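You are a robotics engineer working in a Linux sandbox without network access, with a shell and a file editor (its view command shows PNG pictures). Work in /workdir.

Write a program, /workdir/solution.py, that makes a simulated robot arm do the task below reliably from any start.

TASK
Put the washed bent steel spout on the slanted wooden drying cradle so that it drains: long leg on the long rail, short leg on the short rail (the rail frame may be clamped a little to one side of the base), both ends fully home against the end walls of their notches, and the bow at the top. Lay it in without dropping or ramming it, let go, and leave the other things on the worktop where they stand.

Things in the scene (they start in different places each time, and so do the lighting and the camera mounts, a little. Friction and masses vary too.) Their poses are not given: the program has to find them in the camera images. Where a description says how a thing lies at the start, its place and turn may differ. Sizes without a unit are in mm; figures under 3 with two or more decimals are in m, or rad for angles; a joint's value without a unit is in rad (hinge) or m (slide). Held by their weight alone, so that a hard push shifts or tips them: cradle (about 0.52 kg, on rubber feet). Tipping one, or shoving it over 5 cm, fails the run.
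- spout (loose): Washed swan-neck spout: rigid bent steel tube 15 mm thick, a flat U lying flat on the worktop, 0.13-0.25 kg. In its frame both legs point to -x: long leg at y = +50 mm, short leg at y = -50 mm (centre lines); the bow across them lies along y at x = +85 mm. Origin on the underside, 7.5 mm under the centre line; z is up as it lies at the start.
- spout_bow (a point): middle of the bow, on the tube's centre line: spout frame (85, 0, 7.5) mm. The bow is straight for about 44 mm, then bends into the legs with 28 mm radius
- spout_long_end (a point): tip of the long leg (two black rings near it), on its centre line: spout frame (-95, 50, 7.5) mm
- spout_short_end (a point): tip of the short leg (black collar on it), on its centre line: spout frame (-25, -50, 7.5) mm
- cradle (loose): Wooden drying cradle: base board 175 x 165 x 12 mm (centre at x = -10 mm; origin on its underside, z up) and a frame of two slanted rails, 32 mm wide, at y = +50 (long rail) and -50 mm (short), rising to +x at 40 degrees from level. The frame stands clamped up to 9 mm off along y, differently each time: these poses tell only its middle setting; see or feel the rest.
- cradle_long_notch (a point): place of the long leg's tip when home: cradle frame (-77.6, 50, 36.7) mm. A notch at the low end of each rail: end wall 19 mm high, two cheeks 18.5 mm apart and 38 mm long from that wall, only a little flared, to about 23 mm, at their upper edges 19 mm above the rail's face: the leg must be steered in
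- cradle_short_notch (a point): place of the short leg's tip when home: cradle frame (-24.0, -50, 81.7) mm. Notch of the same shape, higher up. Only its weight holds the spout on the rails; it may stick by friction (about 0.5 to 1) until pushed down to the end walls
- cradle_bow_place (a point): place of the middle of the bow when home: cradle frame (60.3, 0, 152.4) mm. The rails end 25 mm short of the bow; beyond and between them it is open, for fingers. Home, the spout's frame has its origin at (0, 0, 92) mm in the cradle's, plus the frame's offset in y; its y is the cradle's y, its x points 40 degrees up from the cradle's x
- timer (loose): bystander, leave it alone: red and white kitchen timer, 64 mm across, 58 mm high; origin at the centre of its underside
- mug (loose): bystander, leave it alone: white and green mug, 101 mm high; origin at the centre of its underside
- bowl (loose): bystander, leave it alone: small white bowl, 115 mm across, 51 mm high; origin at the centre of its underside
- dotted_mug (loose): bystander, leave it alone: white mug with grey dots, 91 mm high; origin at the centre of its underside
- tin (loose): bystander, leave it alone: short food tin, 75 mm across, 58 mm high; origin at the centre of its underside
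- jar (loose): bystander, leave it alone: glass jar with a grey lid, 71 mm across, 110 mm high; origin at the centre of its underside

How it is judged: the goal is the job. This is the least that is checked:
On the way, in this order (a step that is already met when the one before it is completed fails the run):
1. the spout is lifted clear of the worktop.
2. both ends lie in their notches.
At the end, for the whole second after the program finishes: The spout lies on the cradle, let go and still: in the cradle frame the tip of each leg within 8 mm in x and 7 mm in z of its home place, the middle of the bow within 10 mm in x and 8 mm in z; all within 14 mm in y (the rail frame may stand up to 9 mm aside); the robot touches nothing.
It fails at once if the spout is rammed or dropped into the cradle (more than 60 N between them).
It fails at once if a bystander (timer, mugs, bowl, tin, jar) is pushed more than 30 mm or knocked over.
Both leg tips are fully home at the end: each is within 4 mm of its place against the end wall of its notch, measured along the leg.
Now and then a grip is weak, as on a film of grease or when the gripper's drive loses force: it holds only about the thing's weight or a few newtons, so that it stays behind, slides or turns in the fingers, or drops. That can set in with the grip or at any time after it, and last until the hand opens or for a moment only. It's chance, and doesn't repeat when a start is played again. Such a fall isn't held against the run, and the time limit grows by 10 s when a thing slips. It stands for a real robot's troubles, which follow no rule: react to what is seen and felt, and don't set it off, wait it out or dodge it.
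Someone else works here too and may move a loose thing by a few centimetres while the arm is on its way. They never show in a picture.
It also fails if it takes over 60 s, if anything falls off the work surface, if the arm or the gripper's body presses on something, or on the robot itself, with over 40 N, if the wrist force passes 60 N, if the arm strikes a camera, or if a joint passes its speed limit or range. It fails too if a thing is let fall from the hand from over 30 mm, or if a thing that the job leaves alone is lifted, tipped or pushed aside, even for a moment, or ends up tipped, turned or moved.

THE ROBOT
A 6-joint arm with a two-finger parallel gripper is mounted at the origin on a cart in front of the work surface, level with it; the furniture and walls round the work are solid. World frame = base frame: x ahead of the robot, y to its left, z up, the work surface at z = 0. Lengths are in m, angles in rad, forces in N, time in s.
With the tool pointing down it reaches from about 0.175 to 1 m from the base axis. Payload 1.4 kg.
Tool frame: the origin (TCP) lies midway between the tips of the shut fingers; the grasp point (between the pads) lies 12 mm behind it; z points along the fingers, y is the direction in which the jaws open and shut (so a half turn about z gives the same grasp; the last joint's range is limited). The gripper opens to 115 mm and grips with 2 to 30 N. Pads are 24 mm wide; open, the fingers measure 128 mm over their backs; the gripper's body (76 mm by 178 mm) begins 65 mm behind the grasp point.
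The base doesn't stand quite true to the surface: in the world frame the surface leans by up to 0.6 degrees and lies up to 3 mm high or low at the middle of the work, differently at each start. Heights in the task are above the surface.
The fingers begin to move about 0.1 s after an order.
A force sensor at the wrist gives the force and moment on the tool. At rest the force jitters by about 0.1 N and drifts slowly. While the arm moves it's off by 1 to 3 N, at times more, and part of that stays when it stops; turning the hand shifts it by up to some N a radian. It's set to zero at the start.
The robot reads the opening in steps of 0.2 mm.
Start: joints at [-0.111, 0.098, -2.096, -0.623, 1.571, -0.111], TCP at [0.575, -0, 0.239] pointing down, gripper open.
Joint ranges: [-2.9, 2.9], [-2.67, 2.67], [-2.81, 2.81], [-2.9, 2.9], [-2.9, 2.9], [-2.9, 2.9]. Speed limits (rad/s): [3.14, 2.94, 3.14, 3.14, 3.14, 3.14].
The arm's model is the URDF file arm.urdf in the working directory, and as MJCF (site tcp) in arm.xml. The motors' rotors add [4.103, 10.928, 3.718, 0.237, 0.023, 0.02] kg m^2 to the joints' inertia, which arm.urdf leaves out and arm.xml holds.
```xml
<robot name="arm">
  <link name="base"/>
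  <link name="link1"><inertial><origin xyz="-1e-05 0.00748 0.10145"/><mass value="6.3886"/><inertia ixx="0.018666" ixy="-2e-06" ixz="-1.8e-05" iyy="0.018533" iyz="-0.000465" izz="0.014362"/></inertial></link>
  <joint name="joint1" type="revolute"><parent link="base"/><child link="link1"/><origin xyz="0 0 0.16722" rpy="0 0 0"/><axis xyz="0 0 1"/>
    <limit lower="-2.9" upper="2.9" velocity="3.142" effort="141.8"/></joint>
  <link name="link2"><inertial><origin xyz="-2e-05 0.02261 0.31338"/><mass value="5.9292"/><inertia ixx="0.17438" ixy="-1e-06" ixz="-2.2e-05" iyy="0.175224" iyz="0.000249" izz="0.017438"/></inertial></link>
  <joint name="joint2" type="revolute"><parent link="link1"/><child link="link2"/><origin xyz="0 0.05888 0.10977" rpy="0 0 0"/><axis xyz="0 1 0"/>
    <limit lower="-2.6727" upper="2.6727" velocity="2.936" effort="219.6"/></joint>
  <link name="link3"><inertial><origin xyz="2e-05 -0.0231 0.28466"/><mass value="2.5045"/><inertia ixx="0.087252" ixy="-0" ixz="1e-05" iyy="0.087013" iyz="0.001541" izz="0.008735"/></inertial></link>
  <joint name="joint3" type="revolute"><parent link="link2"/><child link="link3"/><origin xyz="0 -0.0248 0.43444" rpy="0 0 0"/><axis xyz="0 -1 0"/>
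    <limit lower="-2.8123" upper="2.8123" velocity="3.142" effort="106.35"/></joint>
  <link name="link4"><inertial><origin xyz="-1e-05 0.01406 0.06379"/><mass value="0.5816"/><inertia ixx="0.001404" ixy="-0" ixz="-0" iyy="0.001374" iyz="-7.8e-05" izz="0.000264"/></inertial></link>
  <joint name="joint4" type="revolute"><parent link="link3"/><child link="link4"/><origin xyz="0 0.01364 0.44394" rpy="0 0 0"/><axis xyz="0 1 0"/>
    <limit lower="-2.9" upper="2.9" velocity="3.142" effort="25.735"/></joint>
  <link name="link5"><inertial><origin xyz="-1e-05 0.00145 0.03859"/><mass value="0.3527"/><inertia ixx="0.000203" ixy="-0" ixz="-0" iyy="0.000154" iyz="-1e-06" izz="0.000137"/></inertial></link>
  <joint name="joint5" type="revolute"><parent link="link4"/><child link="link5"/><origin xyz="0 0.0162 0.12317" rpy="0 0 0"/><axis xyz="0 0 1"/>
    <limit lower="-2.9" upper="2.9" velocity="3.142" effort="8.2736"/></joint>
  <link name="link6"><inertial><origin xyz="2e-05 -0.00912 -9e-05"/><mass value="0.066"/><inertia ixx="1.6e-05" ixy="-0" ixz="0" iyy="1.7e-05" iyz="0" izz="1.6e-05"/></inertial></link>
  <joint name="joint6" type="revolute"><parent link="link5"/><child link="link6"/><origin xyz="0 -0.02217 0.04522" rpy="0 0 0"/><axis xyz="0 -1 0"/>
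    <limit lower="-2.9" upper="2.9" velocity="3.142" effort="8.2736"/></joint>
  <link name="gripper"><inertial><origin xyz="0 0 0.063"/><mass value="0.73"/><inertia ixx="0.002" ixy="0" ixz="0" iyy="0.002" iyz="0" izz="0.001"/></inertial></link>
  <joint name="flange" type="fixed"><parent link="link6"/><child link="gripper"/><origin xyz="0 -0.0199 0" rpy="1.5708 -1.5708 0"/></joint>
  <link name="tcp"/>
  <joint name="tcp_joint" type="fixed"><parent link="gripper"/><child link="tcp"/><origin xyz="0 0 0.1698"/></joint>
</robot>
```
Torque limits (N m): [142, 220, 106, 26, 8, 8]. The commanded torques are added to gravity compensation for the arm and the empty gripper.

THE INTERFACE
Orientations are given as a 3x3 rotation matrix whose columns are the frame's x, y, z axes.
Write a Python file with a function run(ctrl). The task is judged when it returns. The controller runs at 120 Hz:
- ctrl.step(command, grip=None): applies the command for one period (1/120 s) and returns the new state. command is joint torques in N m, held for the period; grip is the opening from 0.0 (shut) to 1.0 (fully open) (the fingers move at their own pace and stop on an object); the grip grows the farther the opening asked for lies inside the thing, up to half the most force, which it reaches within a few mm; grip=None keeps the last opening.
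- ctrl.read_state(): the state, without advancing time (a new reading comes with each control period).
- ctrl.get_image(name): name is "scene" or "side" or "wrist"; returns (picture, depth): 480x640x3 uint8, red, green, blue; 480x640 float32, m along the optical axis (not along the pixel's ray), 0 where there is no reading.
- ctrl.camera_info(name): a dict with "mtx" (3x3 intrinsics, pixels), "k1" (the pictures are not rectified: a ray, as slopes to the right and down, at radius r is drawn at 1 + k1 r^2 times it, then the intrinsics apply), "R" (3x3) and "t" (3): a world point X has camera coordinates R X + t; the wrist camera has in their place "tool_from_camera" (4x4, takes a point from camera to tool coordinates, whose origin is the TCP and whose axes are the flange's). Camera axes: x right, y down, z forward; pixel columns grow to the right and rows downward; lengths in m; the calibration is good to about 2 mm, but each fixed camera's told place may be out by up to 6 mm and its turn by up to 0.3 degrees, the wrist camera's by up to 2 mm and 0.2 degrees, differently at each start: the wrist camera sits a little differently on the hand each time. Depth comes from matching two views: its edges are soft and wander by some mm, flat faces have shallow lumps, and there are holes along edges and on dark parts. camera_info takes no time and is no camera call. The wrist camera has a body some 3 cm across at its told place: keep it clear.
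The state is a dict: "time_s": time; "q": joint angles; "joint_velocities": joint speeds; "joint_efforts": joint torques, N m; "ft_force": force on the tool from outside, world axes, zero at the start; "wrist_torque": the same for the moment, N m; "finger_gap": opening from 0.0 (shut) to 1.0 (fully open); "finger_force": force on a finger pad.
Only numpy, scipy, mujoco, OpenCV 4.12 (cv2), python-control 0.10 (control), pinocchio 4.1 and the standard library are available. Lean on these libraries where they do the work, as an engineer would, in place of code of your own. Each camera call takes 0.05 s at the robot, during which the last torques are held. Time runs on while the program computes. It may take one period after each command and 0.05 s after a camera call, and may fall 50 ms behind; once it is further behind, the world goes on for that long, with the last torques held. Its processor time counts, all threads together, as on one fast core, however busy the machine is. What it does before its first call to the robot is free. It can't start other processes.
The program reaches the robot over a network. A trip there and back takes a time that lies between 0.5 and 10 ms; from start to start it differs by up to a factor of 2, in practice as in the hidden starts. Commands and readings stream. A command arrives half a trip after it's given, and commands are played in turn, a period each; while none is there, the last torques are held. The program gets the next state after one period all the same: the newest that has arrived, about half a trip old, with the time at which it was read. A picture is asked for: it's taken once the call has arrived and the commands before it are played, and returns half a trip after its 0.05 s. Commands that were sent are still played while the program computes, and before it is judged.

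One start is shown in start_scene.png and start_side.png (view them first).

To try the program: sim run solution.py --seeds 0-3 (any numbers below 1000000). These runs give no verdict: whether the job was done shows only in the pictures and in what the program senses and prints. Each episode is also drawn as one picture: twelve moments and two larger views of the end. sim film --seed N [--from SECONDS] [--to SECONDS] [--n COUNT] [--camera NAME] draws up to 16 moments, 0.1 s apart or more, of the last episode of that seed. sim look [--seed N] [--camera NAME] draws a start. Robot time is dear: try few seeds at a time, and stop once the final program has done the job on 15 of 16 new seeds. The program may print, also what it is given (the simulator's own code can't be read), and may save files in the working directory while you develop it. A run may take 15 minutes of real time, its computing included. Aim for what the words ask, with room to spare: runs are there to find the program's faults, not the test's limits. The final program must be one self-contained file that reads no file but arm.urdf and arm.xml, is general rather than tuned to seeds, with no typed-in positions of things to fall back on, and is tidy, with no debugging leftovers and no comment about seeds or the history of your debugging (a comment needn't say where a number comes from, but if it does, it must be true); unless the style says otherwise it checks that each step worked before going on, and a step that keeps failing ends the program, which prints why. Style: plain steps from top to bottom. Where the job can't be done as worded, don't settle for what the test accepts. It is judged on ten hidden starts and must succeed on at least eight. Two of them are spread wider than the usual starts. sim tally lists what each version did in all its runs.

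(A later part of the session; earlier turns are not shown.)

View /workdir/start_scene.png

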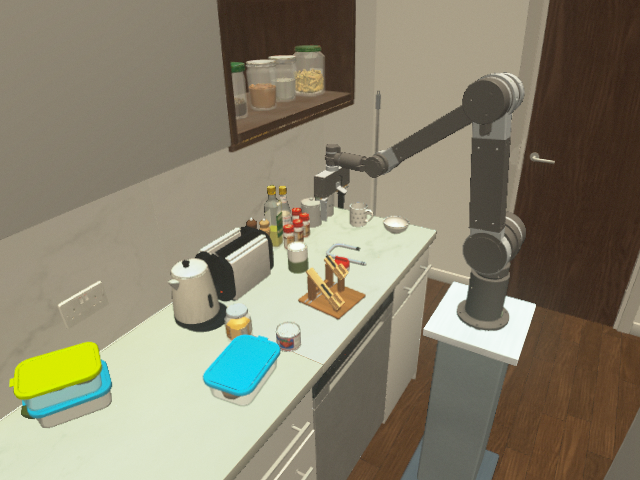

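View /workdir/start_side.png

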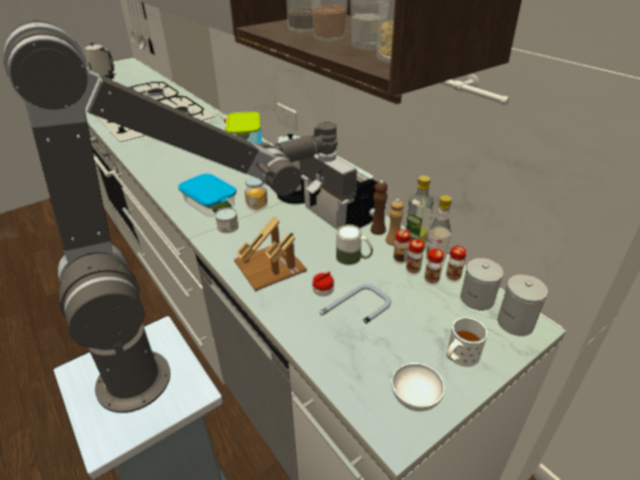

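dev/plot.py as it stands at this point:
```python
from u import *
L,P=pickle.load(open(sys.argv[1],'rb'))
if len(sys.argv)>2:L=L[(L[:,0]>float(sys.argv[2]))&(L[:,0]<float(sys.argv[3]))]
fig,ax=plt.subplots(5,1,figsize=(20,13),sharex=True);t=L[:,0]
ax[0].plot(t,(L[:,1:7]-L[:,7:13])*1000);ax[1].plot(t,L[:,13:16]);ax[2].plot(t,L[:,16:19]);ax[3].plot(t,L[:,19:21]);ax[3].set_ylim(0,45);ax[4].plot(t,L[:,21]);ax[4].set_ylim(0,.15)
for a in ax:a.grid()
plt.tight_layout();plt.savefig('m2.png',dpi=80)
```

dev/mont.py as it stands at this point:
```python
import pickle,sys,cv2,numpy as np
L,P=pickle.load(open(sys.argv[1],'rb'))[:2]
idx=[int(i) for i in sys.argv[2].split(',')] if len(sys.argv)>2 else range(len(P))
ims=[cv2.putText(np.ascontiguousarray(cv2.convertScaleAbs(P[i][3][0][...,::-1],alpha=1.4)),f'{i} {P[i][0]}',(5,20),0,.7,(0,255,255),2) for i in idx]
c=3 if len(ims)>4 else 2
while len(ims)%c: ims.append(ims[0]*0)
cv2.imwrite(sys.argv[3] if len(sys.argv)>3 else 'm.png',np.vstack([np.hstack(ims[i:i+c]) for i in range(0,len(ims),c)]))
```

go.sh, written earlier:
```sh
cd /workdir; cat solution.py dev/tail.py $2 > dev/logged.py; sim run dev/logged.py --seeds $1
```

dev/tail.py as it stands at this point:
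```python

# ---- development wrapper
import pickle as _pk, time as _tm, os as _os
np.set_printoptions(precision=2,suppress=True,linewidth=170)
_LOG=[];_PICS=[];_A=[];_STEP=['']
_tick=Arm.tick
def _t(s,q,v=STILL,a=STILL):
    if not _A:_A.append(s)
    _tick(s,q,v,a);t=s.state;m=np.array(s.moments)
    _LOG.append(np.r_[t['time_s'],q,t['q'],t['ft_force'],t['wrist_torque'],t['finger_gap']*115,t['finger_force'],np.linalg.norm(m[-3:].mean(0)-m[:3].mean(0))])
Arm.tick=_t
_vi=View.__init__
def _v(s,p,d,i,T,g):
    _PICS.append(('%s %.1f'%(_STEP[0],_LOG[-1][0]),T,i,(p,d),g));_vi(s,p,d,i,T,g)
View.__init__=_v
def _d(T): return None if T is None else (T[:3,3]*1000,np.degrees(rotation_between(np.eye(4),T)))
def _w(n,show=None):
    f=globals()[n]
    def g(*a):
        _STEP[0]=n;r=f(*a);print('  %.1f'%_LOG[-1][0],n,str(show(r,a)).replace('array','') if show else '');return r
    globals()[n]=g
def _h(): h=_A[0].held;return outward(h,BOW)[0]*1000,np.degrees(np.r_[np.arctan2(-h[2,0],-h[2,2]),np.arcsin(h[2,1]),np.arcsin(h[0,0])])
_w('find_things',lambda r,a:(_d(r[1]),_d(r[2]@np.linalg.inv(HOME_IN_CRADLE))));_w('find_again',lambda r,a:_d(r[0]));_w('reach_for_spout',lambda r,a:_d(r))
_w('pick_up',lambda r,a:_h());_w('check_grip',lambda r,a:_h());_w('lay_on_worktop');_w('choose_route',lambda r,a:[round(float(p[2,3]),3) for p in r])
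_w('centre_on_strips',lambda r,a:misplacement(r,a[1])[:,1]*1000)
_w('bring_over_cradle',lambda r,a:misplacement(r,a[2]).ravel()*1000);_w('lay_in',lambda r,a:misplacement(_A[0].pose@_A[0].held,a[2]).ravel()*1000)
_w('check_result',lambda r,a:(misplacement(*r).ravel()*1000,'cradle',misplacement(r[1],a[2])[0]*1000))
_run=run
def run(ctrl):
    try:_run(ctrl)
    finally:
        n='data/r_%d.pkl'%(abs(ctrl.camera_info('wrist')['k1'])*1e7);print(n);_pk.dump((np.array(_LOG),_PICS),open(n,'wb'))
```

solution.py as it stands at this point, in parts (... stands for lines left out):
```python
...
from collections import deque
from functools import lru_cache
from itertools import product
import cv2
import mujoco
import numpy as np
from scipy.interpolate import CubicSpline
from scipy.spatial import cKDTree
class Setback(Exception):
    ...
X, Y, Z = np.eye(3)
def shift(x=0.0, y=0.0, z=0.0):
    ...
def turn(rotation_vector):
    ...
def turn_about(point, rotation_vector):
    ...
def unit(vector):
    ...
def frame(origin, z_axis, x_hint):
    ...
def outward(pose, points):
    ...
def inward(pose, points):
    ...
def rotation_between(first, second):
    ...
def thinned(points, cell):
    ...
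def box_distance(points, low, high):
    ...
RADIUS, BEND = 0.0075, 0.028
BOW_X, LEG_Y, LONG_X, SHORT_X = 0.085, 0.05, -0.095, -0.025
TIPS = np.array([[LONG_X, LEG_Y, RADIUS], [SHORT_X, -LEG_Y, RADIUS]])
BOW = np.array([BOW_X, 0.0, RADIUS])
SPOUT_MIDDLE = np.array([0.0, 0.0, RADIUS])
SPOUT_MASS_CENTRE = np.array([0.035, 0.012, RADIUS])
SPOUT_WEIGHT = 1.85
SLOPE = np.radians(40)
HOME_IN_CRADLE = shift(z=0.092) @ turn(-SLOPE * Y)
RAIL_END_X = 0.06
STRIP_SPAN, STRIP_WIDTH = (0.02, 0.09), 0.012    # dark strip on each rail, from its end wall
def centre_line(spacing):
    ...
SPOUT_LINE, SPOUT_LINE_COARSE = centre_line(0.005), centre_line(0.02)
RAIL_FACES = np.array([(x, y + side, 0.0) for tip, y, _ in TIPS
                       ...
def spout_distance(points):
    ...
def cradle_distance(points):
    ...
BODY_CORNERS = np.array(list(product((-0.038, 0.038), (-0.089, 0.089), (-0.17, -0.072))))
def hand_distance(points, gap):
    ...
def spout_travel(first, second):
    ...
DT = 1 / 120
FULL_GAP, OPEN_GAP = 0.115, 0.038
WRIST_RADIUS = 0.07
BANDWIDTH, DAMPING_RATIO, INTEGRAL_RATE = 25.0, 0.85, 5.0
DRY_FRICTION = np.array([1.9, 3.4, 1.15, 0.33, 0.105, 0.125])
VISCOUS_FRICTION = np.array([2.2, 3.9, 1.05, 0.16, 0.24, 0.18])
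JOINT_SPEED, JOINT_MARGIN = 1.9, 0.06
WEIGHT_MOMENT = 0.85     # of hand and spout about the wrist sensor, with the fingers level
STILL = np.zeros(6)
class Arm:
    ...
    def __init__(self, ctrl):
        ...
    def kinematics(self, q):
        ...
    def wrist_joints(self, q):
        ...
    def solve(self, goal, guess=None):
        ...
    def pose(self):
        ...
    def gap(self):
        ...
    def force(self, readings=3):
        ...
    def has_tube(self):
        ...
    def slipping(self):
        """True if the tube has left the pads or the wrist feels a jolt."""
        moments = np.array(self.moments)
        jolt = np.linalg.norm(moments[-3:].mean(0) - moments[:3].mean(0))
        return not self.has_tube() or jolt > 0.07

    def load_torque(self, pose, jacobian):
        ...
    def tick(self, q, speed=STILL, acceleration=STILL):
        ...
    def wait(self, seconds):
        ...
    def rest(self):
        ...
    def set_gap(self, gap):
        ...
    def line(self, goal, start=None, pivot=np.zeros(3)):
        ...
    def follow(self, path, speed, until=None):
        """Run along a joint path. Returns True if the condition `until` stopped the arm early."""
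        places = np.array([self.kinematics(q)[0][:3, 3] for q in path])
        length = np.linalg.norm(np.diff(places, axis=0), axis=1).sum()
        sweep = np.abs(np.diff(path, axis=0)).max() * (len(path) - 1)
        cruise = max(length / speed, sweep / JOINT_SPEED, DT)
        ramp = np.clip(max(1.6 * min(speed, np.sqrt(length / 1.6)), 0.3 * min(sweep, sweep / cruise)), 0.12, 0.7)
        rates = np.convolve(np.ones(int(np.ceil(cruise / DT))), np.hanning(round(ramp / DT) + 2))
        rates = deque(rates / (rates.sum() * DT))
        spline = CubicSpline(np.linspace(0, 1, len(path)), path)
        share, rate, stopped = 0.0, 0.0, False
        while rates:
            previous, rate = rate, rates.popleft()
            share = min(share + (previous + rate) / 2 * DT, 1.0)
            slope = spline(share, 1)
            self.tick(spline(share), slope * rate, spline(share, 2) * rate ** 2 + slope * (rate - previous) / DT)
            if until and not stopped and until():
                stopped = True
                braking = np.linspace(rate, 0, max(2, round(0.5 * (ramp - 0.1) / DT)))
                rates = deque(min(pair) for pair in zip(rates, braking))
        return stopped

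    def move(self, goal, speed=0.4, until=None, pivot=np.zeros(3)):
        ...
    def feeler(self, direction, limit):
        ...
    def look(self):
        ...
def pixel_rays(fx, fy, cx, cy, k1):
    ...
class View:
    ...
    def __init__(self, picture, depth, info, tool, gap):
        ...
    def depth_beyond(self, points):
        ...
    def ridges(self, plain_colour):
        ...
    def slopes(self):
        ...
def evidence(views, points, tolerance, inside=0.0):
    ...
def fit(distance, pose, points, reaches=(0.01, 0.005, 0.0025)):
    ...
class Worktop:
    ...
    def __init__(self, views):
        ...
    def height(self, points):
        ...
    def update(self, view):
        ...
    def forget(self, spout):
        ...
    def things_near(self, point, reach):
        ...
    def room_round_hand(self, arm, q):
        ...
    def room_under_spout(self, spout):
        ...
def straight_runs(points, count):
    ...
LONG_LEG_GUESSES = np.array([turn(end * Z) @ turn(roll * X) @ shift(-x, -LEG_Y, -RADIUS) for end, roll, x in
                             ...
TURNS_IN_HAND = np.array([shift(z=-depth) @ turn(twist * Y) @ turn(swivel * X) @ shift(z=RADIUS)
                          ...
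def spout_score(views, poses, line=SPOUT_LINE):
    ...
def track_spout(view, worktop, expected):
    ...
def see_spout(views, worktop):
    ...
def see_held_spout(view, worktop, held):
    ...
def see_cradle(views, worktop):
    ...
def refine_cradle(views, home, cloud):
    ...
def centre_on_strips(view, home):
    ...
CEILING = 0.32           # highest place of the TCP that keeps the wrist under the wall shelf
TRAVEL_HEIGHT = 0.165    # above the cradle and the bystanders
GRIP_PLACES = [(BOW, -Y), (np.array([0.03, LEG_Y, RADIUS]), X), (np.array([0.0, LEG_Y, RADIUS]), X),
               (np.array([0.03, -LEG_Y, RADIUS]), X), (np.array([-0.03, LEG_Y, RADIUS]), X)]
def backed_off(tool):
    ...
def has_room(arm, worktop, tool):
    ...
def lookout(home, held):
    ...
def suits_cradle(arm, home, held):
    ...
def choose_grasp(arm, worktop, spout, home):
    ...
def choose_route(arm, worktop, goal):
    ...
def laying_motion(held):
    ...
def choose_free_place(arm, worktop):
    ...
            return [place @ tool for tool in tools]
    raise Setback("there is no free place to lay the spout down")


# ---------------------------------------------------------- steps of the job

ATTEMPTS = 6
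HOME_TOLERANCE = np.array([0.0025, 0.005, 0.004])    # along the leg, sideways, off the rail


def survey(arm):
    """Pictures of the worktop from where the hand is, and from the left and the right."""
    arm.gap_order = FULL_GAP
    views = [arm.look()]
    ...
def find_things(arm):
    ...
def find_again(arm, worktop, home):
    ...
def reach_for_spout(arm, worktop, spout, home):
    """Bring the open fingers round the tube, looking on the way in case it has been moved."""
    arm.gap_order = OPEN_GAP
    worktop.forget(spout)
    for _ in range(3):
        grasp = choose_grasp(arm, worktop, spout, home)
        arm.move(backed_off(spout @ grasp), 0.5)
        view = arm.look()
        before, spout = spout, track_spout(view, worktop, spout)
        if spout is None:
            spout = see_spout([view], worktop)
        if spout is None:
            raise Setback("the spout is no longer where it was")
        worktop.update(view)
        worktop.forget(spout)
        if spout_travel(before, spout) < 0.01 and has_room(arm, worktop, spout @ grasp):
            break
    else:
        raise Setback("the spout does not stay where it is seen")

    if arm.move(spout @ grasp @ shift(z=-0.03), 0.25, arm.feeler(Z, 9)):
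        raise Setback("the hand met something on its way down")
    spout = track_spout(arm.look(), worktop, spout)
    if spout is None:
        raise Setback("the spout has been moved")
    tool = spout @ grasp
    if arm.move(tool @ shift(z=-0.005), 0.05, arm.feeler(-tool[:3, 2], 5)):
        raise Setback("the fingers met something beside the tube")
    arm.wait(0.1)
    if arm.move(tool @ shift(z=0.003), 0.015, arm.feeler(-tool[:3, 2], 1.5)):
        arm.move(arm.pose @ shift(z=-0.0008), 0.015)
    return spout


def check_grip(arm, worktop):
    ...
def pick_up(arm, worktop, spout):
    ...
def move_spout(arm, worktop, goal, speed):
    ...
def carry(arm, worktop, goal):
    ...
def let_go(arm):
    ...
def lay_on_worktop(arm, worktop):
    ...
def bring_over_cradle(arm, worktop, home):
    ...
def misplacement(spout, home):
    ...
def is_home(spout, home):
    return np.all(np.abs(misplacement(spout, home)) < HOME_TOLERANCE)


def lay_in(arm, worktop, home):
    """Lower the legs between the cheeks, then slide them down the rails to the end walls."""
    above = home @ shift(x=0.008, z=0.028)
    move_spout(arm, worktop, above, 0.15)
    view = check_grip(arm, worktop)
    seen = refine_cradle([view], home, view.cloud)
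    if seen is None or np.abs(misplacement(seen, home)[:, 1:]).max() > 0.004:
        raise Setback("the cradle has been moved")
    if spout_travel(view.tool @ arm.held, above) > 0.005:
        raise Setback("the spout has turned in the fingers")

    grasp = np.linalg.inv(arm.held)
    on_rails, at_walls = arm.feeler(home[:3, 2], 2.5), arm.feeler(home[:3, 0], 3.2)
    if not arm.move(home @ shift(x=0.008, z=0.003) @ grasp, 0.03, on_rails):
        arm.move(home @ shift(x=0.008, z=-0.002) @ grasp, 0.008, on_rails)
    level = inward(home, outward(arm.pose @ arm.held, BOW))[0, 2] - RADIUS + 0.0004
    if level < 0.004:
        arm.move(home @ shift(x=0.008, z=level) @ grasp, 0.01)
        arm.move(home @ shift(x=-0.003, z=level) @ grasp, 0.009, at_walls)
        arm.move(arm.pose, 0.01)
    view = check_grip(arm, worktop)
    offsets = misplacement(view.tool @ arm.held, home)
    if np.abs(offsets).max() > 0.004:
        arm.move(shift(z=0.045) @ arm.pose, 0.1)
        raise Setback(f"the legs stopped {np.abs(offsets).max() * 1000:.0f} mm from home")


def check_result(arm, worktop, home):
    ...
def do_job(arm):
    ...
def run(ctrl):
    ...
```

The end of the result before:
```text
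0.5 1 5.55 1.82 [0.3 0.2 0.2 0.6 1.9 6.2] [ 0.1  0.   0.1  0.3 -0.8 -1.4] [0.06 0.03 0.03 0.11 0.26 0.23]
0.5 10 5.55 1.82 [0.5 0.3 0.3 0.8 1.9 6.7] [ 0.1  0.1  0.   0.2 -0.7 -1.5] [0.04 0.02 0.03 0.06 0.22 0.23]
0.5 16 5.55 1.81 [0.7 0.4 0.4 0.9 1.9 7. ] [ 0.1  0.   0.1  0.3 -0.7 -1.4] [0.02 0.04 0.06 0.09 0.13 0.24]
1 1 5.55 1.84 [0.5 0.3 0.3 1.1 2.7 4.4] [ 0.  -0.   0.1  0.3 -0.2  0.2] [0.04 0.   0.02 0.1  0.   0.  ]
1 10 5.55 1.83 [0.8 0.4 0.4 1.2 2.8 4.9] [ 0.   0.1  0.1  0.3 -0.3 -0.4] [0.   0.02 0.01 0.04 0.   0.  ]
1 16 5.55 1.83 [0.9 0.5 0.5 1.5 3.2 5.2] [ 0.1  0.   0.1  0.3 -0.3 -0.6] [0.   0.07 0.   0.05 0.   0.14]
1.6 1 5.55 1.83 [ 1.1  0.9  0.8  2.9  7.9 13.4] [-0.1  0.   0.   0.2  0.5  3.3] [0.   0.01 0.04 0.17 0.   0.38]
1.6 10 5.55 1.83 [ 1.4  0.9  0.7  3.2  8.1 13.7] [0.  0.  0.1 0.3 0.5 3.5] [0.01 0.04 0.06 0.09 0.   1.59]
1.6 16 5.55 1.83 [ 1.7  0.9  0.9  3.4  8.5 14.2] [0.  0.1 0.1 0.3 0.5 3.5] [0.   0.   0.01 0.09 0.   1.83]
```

```bash
cd /workdir; sh dev/go.sh 0-1
```

```text
seed 0: ran (20.29 s, 0.23 s of it while the program computed)
  peaks (forces smoothed over 0.04 s; joint_speed as a share of its limit): {'wrist_N': 12.58, 'joint_speed': 0.59}
  printed:
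      3.3 find_things ((([562.38, -67.17,   1.17]), ([  0.11,  -0.35, 166.01])), (([520.49, 265.3 ,   4.01]), ([ 0.33, -0.08, -7.4 ])))
      7.3 reach_for_spout (([562.3 , -67.14,   1.36]), ([  0.31,  -0.47, 165.95]))
      8.4 pick_up (([-0.18,  0.94, -6.5 ]), ([ 0.5 ,  0.09, -0.  ]))
      8.4 choose_route [0.131, 0.203]
      13.2 check_grip (([-0.3 ,  1.08, -6.53]), ([ 0.35,  0.01, -0.01]))
      13.2 centre_on_strips [ 0.31  0.09 -0.25]
      13.2 bring_over_cradle [-0.47 -0.2  -0.75 -0.56 -0.26 -0.2  -0.52 -0.36 -0.04]
      14.0 check_grip (([-0.34,  1.01, -6.4 ]), ([ 0.3 ,  0.09, -0.09]))
      17.2 check_grip (([-0.13,  1.23, -6.39]), ([ 0.01,  0.05, -0.02]))
      17.2 lay_in [-0.79 -0.3   0.22 -0.91 -0.39  0.12 -0.85 -0.52 -0.1 ]
      18.8 check_result (([-0.94, -0.29,  0.39, -1.58, -0.73,  0.42, -1.26, -1.43, -0.19]), 'cradle', ([ 0.33, -0.19, -0.05]))
    Done: the tips are seen -0.9 and -1.6 mm from their end walls.
    data/r_118949.pkl
seed 1: ran (20.28 s, 0.16 s of it while the program computed)
  peaks (forces smoothed over 0.04 s; joint_speed as a share of its limit): {'wrist_N': 18.17, 'joint_speed': 0.6}
  printed:
      3.3 find_things ((([581.03, 240.54,   1.07]), ([ -0.26,   0.56, -61.77])), (([ 607.86, -174.75,    1.28]), ([-0.14,  0.59, -4.19])))
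      8.8 reach_for_spout (([580.91, 237.58,  -0.04]), ([ -0.28,   0.4 , -61.66]))
      9.9 pick_up (([ 0.06, -1.07, -6.79]), ([ 0.59,  0.17, -0.24]))
      9.9 choose_route [0.069, 0.2]
      13.0 check_grip (([ 0.09, -0.87, -6.8 ]), ([ 0.41,  0.2 , -0.23]))
      13.0 centre_on_strips [-0.12  0.26  0.85]
      13.0 bring_over_cradle [ 1.27 -3.22 -0.5   1.73 -2.89 -0.85  1.5  -2.39  0.13]
      13.8 check_grip (([-0.14, -0.95, -6.86]), ([ 0.38,  0.11, -0.37]))
      17.2 check_grip (([-0.01, -0.75, -6.76]), ([ 0.22,  0.46, -0.53]))
      17.2 lay_in [-1.86 -0.6  -0.64 -1.52 -0.36 -0.01 -1.69  0.01 -0.22]
      18.8 check_result (([-1.81, -0.19,  0.53, -1.77, -0.16,  0.41, -1.8 , -0.12, -0.47]), 'cradle', ([ 0.53,  0.21, -0.12]))
    Done: the tips are seen -1.8 and -1.8 mm from their end walls.
    data/r_118949.pkl
seed 0 drawn, picture: /workdir/pics/film_4_0.png
seed 1 drawn, picture: /workdir/pics/film_4_1.png
2 run
```

View /workdir/pics/film_4_0.png

```bash
cd /workdir; python3 dev/plot.py data/r_118949.pkl; python3 dev/mont.py data/r_118949.pkl 1,2,3,4,5,6,7,8,9; sed -i "s/n='data\/r_%d.pkl'%(abs(ctrl.camera_info('wrist')\['k1'\])\*1e7)/n='data\/r_%d.pkl'%(abs(ctrl.camera_info('side')['t'][0])*1e6)/" dev/tail.py; grep -n "n='data" dev/tail.py
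```

View /workdir/m.png

View /workdir/m2.png

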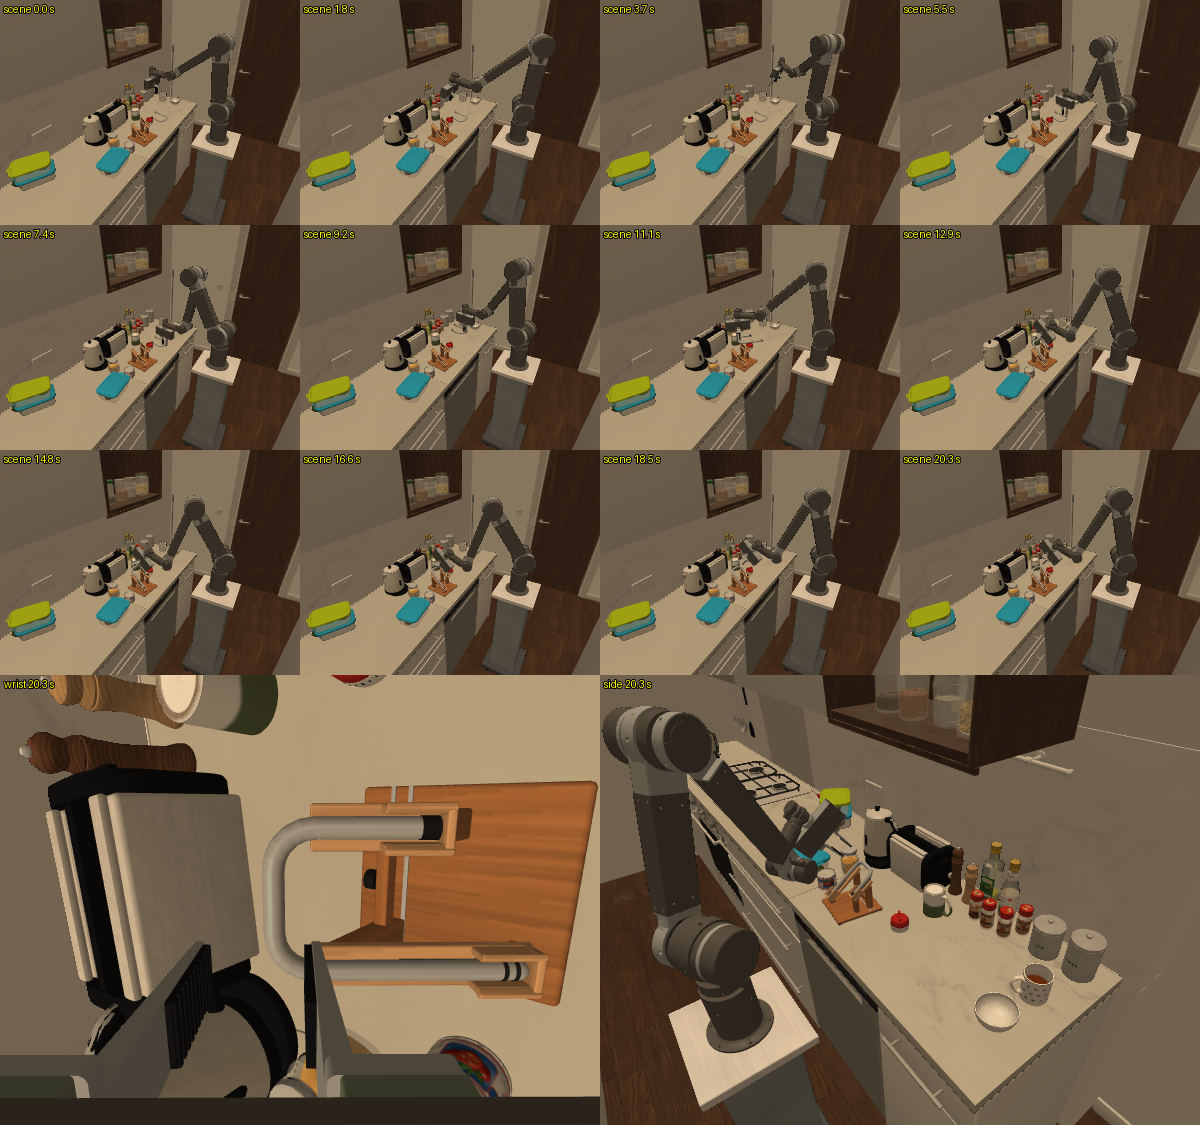

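```text
32:        n='data/r_%d.pkl'%(abs(ctrl.camera_info('side')['t'][0])*1e6);print(n);_pk.dump((np.array(_LOG),_PICS),open(n,'wb'))
```

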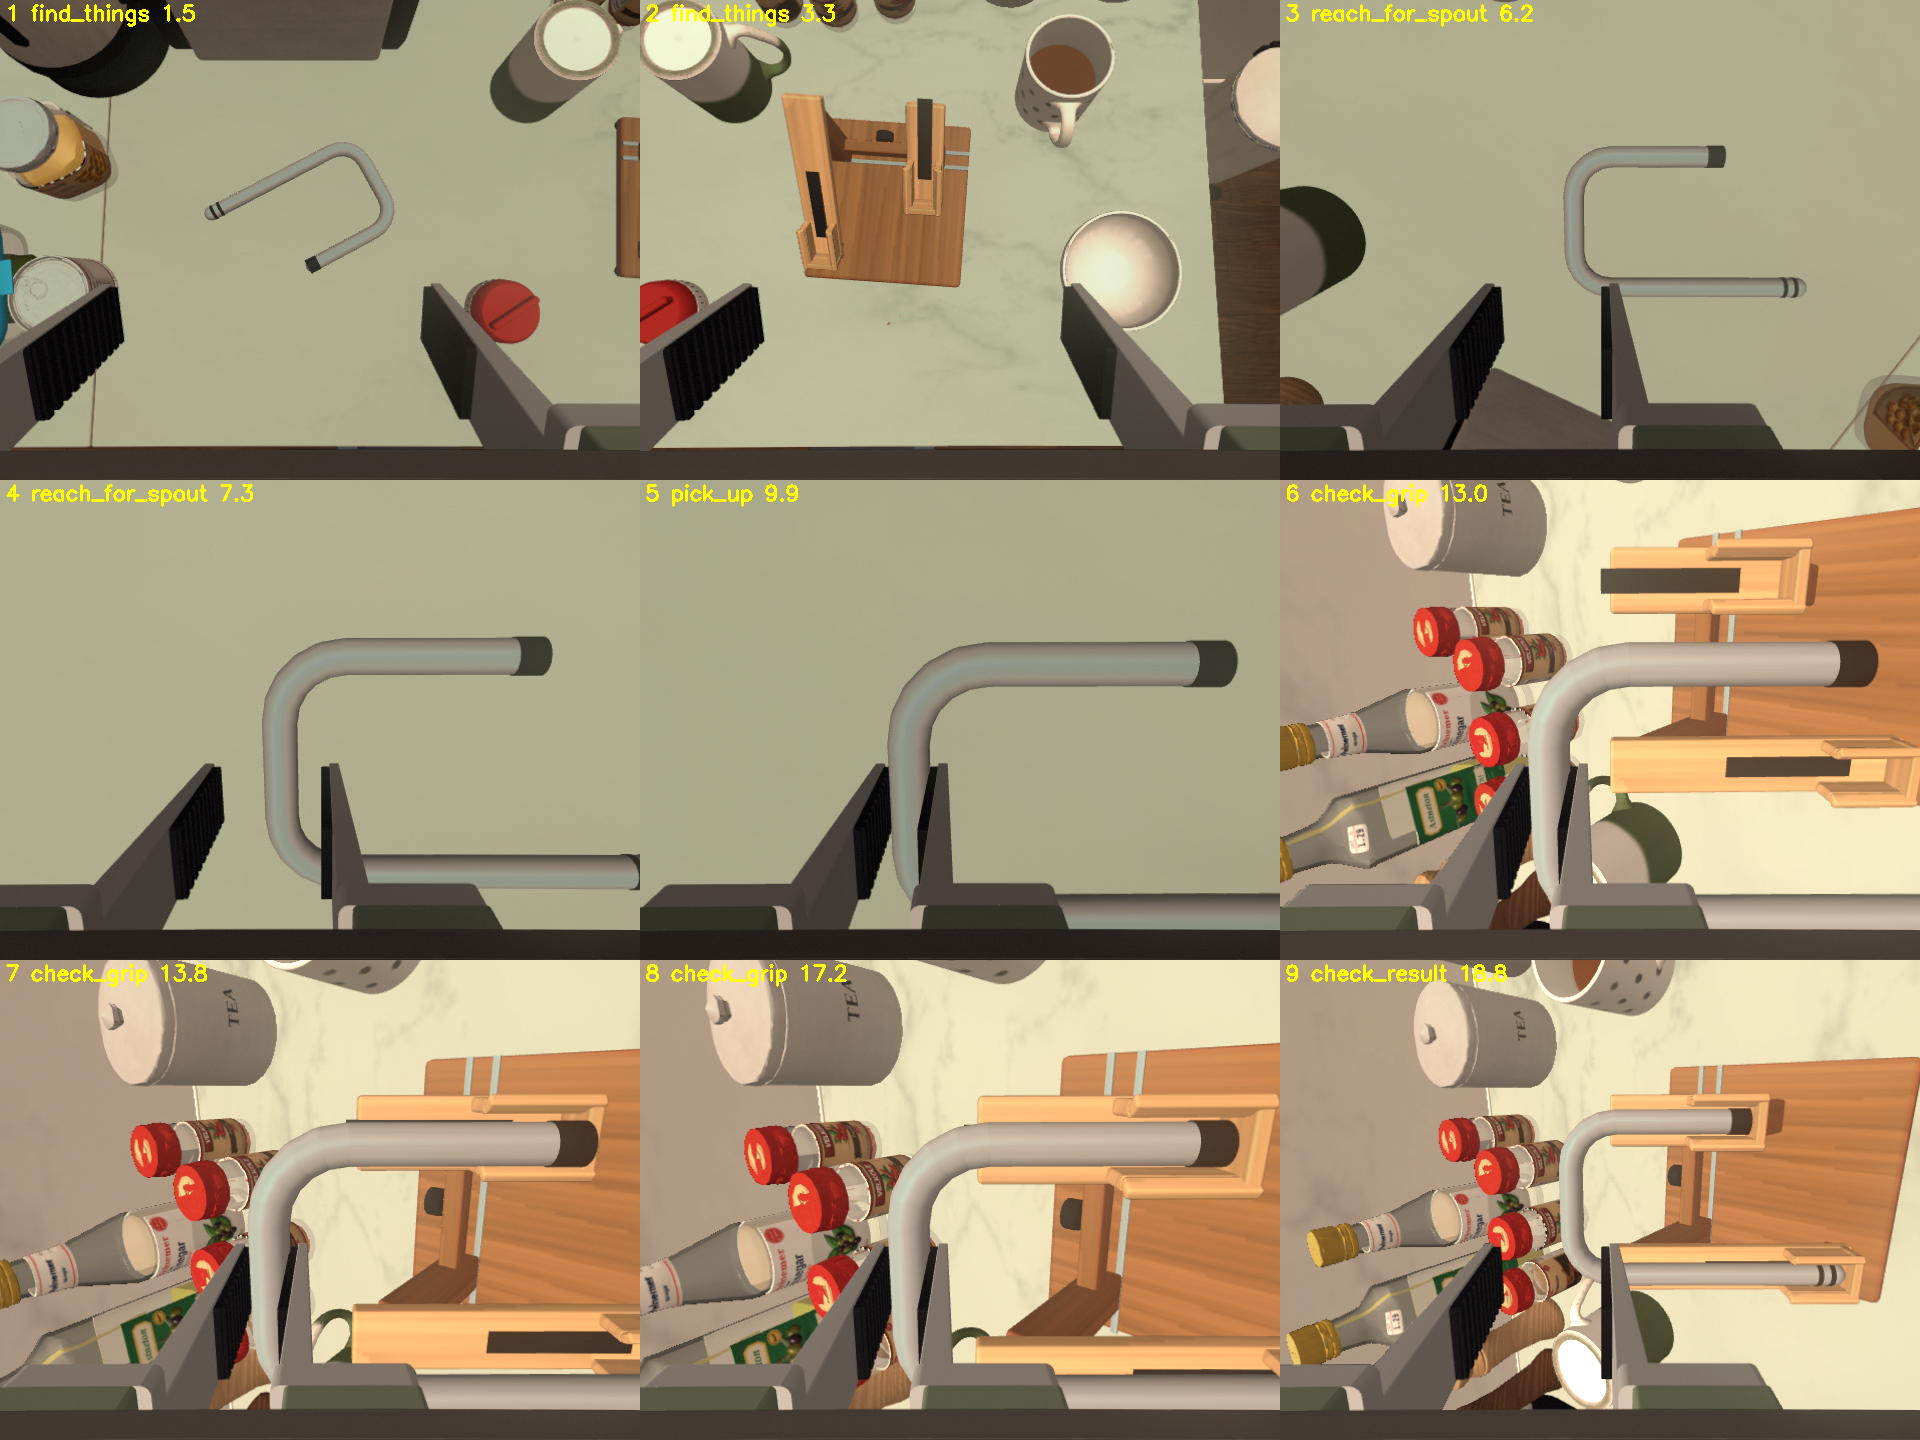

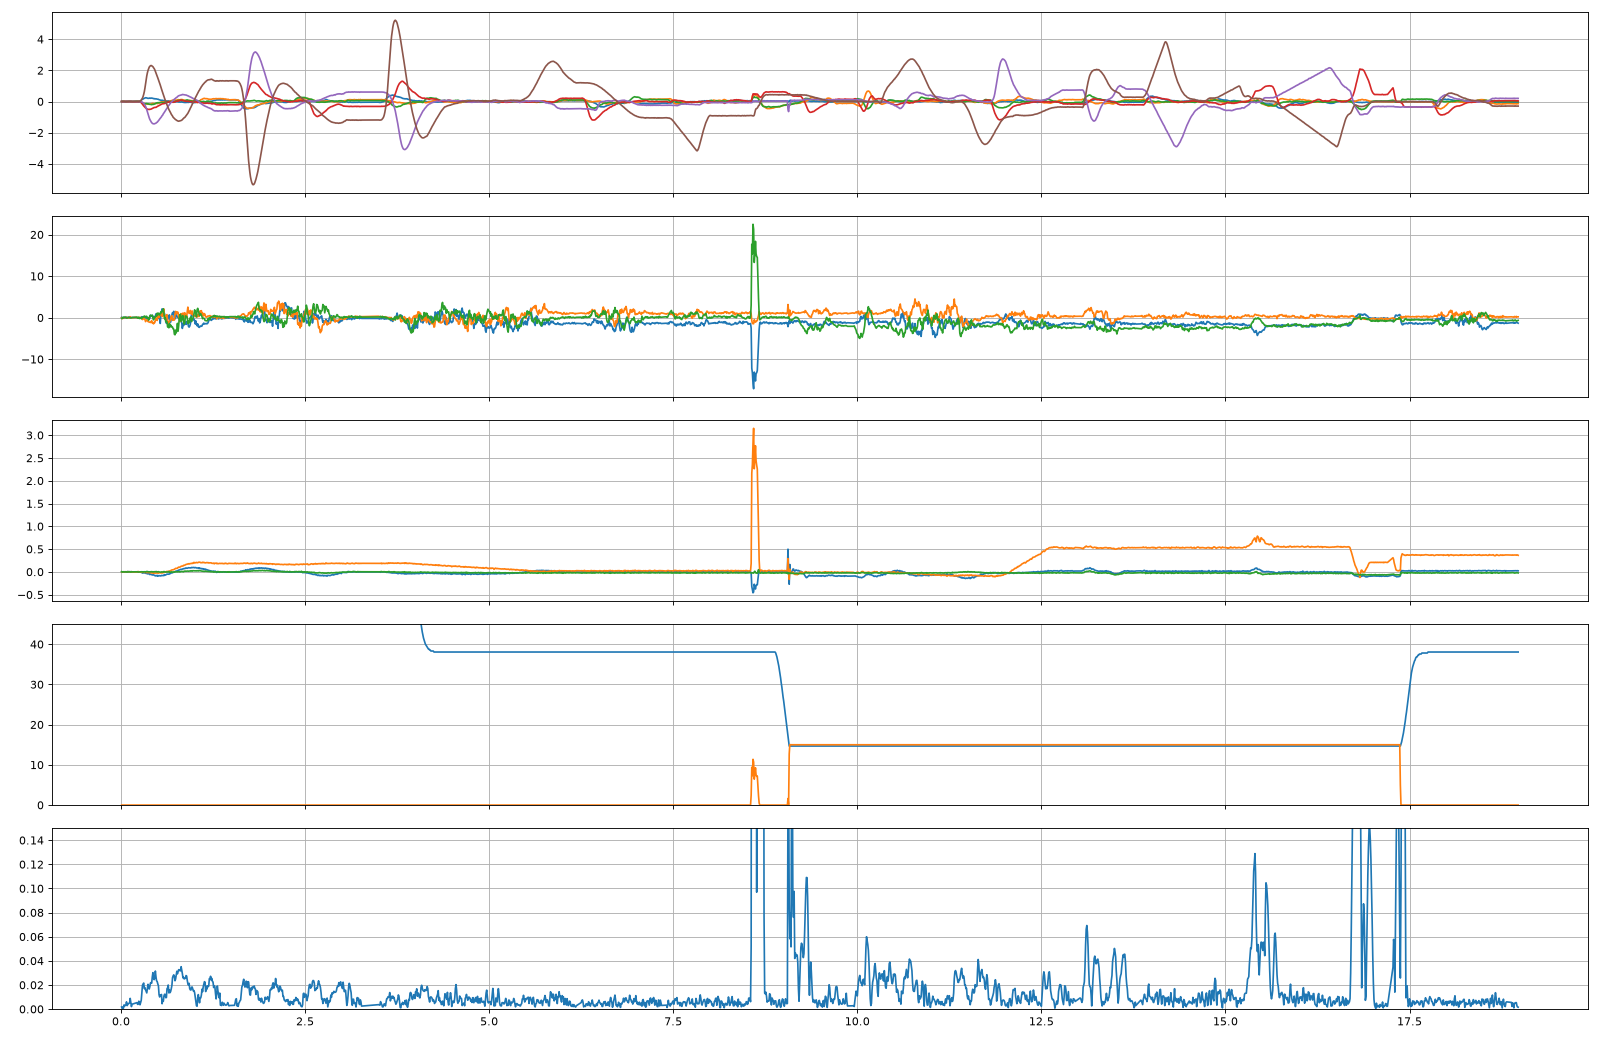

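```bash
cd /workdir; python3 - <<'E'
s=open('solution.py').read()
def r(a,b):
    global s
    assert s.count(a)==1,a
    s=s.replace(a,b)
r("tool @ shift(z=-0.005), 0.05","tool @ shift(z=-0.004), 0.05")
r("tool @ shift(z=0.003), 0.015","tool @ shift(z=0.002), 0.006")
r("jolt > 0.07","jolt > 0.08")
r("ramp = np.clip(max(1.6 * min(speed, np.sqrt(length / 1.6)), 0.3 * min(sweep, sweep / cruise)), 0.12, 0.7)",
  "pace = max(min(speed, np.sqrt(length / 2)), 0.15 * min(sweep, sweep / cruise))\n        ramp = np.clip(1.05 * np.sqrt(pace), 0.12, 0.7)")
r("round(0.5 * (ramp - 0.1) / DT)","round(0.8 * ramp ** 2 / DT)")
r("HOME_TOLERANCE = np.array([0.0025, 0.005, 0.004])","WALL_PLAY = 0.001        # the tips meet the end walls this far past their nominal places\nHOME_TOLERANCE = np.array([0.003, 0.005, 0.004])")
r("np.abs(misplacement(spout, home)) < HOME","np.abs(misplacement(spout, home) + WALL_PLAY * X) < HOME")
r("shift(x=-0.003, z=level)","shift(x=-0.0038, z=level)")
r('''    offsets = misplacement(view.tool @ arm.held, home)
    if np.abs(offsets).max() > 0.004:
''','''    spout = view.tool @ arm.held
    if not is_home(spout, home):
''')
r("{np.abs(offsets).max() * 1000:.0f}","{spout_travel(spout, home) * 1000:.0f}")
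r("mm from their end walls.","mm from their places along the legs.")
open('solution.py','w').write(s)
E
sh dev/go.sh 2-7
```

```text
seed 2: ran (33.76 s, 0.3 s of it while the program computed)
  peaks (forces smoothed over 0.04 s; joint_speed as a share of its limit): {'wrist_N': 8.57, 'joint_speed': 0.6}; upsets: ['spout was moved 19 mm at 4.4 s']
  printed:
      3.2 find_things ((([ 502.29, -151.3 ,   -2.1 ]), ([ 0.27, -0.32, 27.15])), (([613.43, 243.22,   1.43]), ([  0.56,  -0.11, -20.57])))
      9.6 reach_for_spout (([ 518.76, -160.03,   -2.77]), ([ 0.29, -0.24, 26.34]))
      10.9 pick_up (([54.72, 50.31, -5.44]), ([-0.12, -0.5 , 89.74]))
      10.9 choose_route [0.028]
      11.6 check_grip (([54.79, 50.43, -5.47]), ([-0.12, -0.45, 89.59]))
      13.4 lay_on_worktop 
    13.4 s: the grip did not suit the cradle, so the spout was laid down for a new one
      15.6 find_again (([ 528.52, -190.92,   -2.16]), ([ 0.23, -0.16, 19.93]))
      20.3 reach_for_spout (([ 528.2 , -190.44,   -2.93]), ([ 0.31, -0.08, 20.26]))
      21.6 pick_up (([-0.51,  0.63, -6.01]), ([ 0.59,  0.12, -0.13]))
      21.6 choose_route [0.126, 0.2]
      22.4 check_grip (([ 0.09,  0.59, -2.98]), ([18.67, -0.53,  0.19]))
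    22.4 s: the spout has turned in the fingers
      22.6 check_grip (([ 0.07,  0.42, -3.01]), ([18.64, -0.45,  0.21]))
      22.6 choose_route [0.078, 0.2]
      26.1 check_grip (([ 0.05,  0.62, -3.04]), ([18.64, -0.55,  0.18]))
      26.1 centre_on_strips [0.26 0.39 0.6 ]
      26.1 bring_over_cradle [-0.7   0.16 -0.12 -0.04  0.63 -0.21 -0.38  1.35 -0.24]
      27.0 check_grip (([-0.09,  0.56, -3.01]), ([18.58, -0.52,  0.12]))
      30.5 check_grip (([-0.19,  0.78, -2.97]), ([18.13, -0.49,  0.1 ]))
      30.5 lay_in [-1.13 -0.14 -0.05 -1.18 -0.17 -0.08 -1.15 -0.23 -0.53]
      32.3 check_result (([-1.03, -0.72, -0.09, -0.9 , -0.63,  0.06, -0.97, -0.48, -0.45]), 'cradle', ([0.16, 0.19, 0.21]))
    Done: the tips are seen -1.0 and -0.9 mm from their places along the legs.
    data/r_429422.pkl
seed 3: ran (33.12 s, 0.39 s of it while the program computed)
  peaks (forces smoothed over 0.04 s; joint_speed as a share of its limit): {'wrist_N': 6.11, 'joint_speed': 0.6}; upsets: ['spout was moved 25 mm at 0.8 s']
  printed:
      3.2 find_things ((([565.16, 277.3 ,  -2.32]), ([-0.04, -0.58, 70.75])), (([ 576.33, -248.39,   -3.62]), ([  0.3 ,  -0.53, -15.78])))
      8.7 reach_for_spout (([564.28, 277.77,  -2.23]), ([-0.09, -0.57, 70.69]))
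      9.9 pick_up (([55.17, 49.9 , -6.03]), ([-0.03, -0.46, 89.83]))
      9.9 choose_route [0.097, 0.087, 0.027]
      11.3 check_grip (([55.07, 49.98, -6.01]), ([-0.14, -0.52, 89.78]))
      13.8 lay_on_worktop 
    13.8 s: the grip did not suit the cradle, so the spout was laid down for a new one
      15.9 find_again (([526.91, 258.8 ,  -3.25]), ([-0.04, -0.51, 60.33]))
      20.7 reach_for_spout (([528.25, 257.17,  -2.72]), ([-0.2 , -0.7 , 59.89]))
      22.0 pick_up (([ 0.1 ,  0.16, -6.56]), ([ 0.4 , -0.08,  0.13]))
      22.0 choose_route [0.194]
      25.6 check_grip (([-0.04,  0.16, -6.52]), ([ 0.24,  0.01, -0.02]))
      25.6 centre_on_strips [0.8  0.6  0.27]
      25.6 bring_over_cradle [-0.22 -3.75  0.11 -0.21 -3.74  0.46 -0.22 -3.73  0.87]
      26.6 check_grip (([-0.06,  0.27, -6.52]), ([ 0.23, -0.02, -0.08]))
      29.9 check_grip (([ 0.  ,  0.31, -6.34]), ([ 0.01,  0.23, -0.3 ]))
      29.9 lay_in [-0.51 -0.56 -0.02 -0.13 -0.3   0.31 -0.32  0.11  0.04]
      31.6 check_result (([-0.61,  0.55,  0.06, -1.54, -0.09,  0.48, -1.08, -1.11,  0.05]), 'cradle', ([ 0.08, -0.67, -0.01]))
    Done: the tips are seen -0.6 and -1.5 mm from their places along the legs.
    data/r_439768.pkl
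seed 4: ran (20.2 s, 0.25 s of it while the program computed)
  peaks (forces smoothed over 0.04 s; joint_speed as a share of its limit): {'wrist_N': 6.94, 'joint_speed': 0.58}
  printed:
      3.2 find_things ((([ 511.86, -180.8 ,    2.22]), ([ 0.27,  0.34, 75.65])), (([626.64, 183.38,   1.7 ]), ([ -0.09,   0.48, -14.98])))
      7.5 reach_for_spout (([ 511.86, -181.37,    1.84]), ([ 0.04,  0.34, 75.79]))
      8.7 pick_up (([-0.12,  0.28, -4.64]), ([ 0.54, -0.16,  0.01]))
      8.7 choose_route [0.131, 0.201]
      12.6 check_grip (([-0.02,  0.33, -4.66]), ([ 0.37, -0.23,  0.04]))
      12.6 centre_on_strips [0.13 0.14 0.16]
      12.6 bring_over_cradle [-0.43 -2.67 -0.4   0.1  -2.3  -0.13 -0.17 -1.72  0.42]
      13.6 check_grip (([ 0.1 ,  0.29, -4.61]), ([ 0.39, -0.17,  0.08]))
      17.0 check_grip (([-0.36,  0.32, -4.34]), ([ 0.15,  0.34, -0.32]))
      17.0 lay_in [-1.09 -1.27 -0.87 -0.49 -0.85  0.21 -0.79 -0.2  -0.45]
      18.7 check_result (([-0.83, -0.62,  0.11, -1.37, -1.  ,  0.17, -1.11, -1.59, -0.49]), 'cradle', ([ 0.04,  0.1 , -0.05]))
    Done: the tips are seen -0.8 and -1.4 mm from their places along the legs.
    data/r_447917.pkl
seed 5: ran (20.61 s, 0.33 s of it while the program computed)
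  peaks (forces smoothed over 0.04 s; joint_speed as a share of its limit): {'wrist_N': 6.06, 'joint_speed': 0.58}
  printed:
      3.2 find_things ((([ 655.63, -109.36,   -4.85]), ([  0.35,  -0.57, 104.97])), (([598.83, 165.97,  -1.98]), ([ 0.41,  0.  , -8.15])))
      7.7 reach_for_spout (([ 655.15, -108.34,   -4.51]), ([  0.28,  -0.5 , 104.84]))
      8.9 pick_up (([-0.32,  0.67, -4.69]), ([0.37, 0.06, 0.04]))
      8.9 choose_route [0.155, 0.197]
      13.2 check_grip (([-0.12,  0.88, -4.7 ]), ([ 0.16, -0.04,  0.13]))
      13.2 centre_on_strips [0.92 0.76 0.5 ]
      13.2 bring_over_cradle [-1.08 -2.38  0.95 -1.71 -2.81  1.36 -1.4  -3.5   1.22]
      14.2 check_grip (([-0.23,  0.84, -4.71]), ([ 0.19, -0.05,  0.01]))
      17.4 check_grip (([-0.47,  0.79, -4.53]), ([ 0.28,  0.43, -0.25]))
      17.4 lay_in [-0.14 -0.62 -1.05  0.36 -0.26  0.02  0.1   0.28  0.05]
      19.1 check_result (([-0.76, -0.37,  0.36, -0.4 , -0.12,  0.29, -0.58,  0.27, -0.27]), 'cradle', ([ 0.29, -0.23, -0.24]))
    Done: the tips are seen -0.8 and -0.4 mm from their places along the legs.
    data/r_420946.pkl
seed 6: ran (22.56 s, 0.23 s of it while the program computed)
  peaks (forces smoothed over 0.04 s; joint_speed as a share of its limit): {'wrist_N': 6.69, 'joint_speed': 0.6}
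  printed:
      3.2 find_things ((([ 490.06, -136.58,    1.7 ]), ([  -0.54,    0.16, -156.01])), (([546.07, 119.02,   2.63]), ([ 0.12,  0.22, -7.49])))
      8.4 reach_for_spout (([ 488.95, -135.3 ,    2.7 ]), ([  -0.58,    0.35, -156.16]))
      9.6 pick_up (([ 0.04,  0.73, -6.83]), ([0.5 , 0.13, 0.03]))
      9.6 choose_route [0.132, 0.201]
      15.2 check_grip (([ 0.04,  0.74, -6.79]), ([ 0.37,  0.18, -0.11]))
      15.2 centre_on_strips [ 0.46 -0.09 -0.96]
      15.2 bring_over_cradle [-0.99 -0.71  0.18 -1.56 -1.11  1.14 -1.28 -1.74  0.71]
      16.1 check_grip (([ 0.36,  0.79, -6.72]), ([0.33, 0.16, 0.07]))
      19.3 check_grip (([ 0.24,  0.95, -6.78]), ([ 0.09, -0.04,  0.09]))
      19.3 lay_in [-0.1   0.02  0.74 -0.05  0.06  0.27 -0.07  0.12  0.33]
      21.1 check_result (([ 0.34,  0.09,  0.53, -0.4 , -0.43,  0.37, -0.04, -1.25, -0.27]), 'cradle', ([-0.23, -0.33, -0.06]))
    Done: the tips are seen 0.3 and -0.4 mm from their places along the legs.
    data/r_427934.pkl
seed 7: ran (20.83 s, 0.17 s of it while the program computed)
  peaks (forces smoothed over 0.04 s; joint_speed as a share of its limit): {'wrist_N': 6.84, 'joint_speed': 0.55}
  printed:
      3.2 find_things ((([446.93, 194.22,   1.01]), ([ -0.04,  -0.67, 119.77])), (([ 537.93, -110.08,   -0.56]), ([ 0.45, -0.19, 14.89])))
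      8.5 reach_for_spout (([446.61, 195.43,   1.25]), ([ -0.08,  -0.67, 119.66]))
      9.7 pick_up (([ 0.11, -0.31, -6.16]), ([ 0.67, -0.06,  0.07]))
      9.7 choose_route [0.07, 0.198]
      13.3 check_grip (([ 0.04, -0.23, -6.19]), ([ 0.47, -0.11,  0.01]))
      13.3 centre_on_strips [0.25 0.17 0.04]
      13.3 bring_over_cradle [ 0.47 -1.01 -0.11  0.41 -1.05  0.27  0.44 -1.12  0.57]
      14.3 check_grip (([ 0.14, -0.28, -6.2 ]), ([ 0.47, -0.1 ,  0.09]))
      17.6 check_grip (([ 0.16, -0.22, -6.  ]), ([0.27, 0.25, 0.  ]))
      17.6 lay_in [-0.51  0.26 -0.22 -0.39  0.35  0.13 -0.45  0.49 -0.1 ]
      19.4 check_result (([-0.18,  0.66,  0.25, -0.86,  0.19,  0.54, -0.53, -0.57, -0.54]), 'cradle', ([-0.17, -0.15,  0.05]))
    Done: the tips are seen -0.2 and -0.9 mm from their places along the legs.
    data/r_437456.pkl
seed 2 drawn, picture: /workdir/pics/film_10_2.png
seed 3 drawn, picture: /workdir/pics/film_10_3.png
seed 4 drawn, picture: /workdir/pics/film_10_4.png
seed 5 drawn, picture: /workdir/pics/film_10_5.png
seed 6 drawn, picture: /workdir/pics/film_10_6.png
seed 7 drawn, picture: /workdir/pics/film_10_7.png
6 run
```

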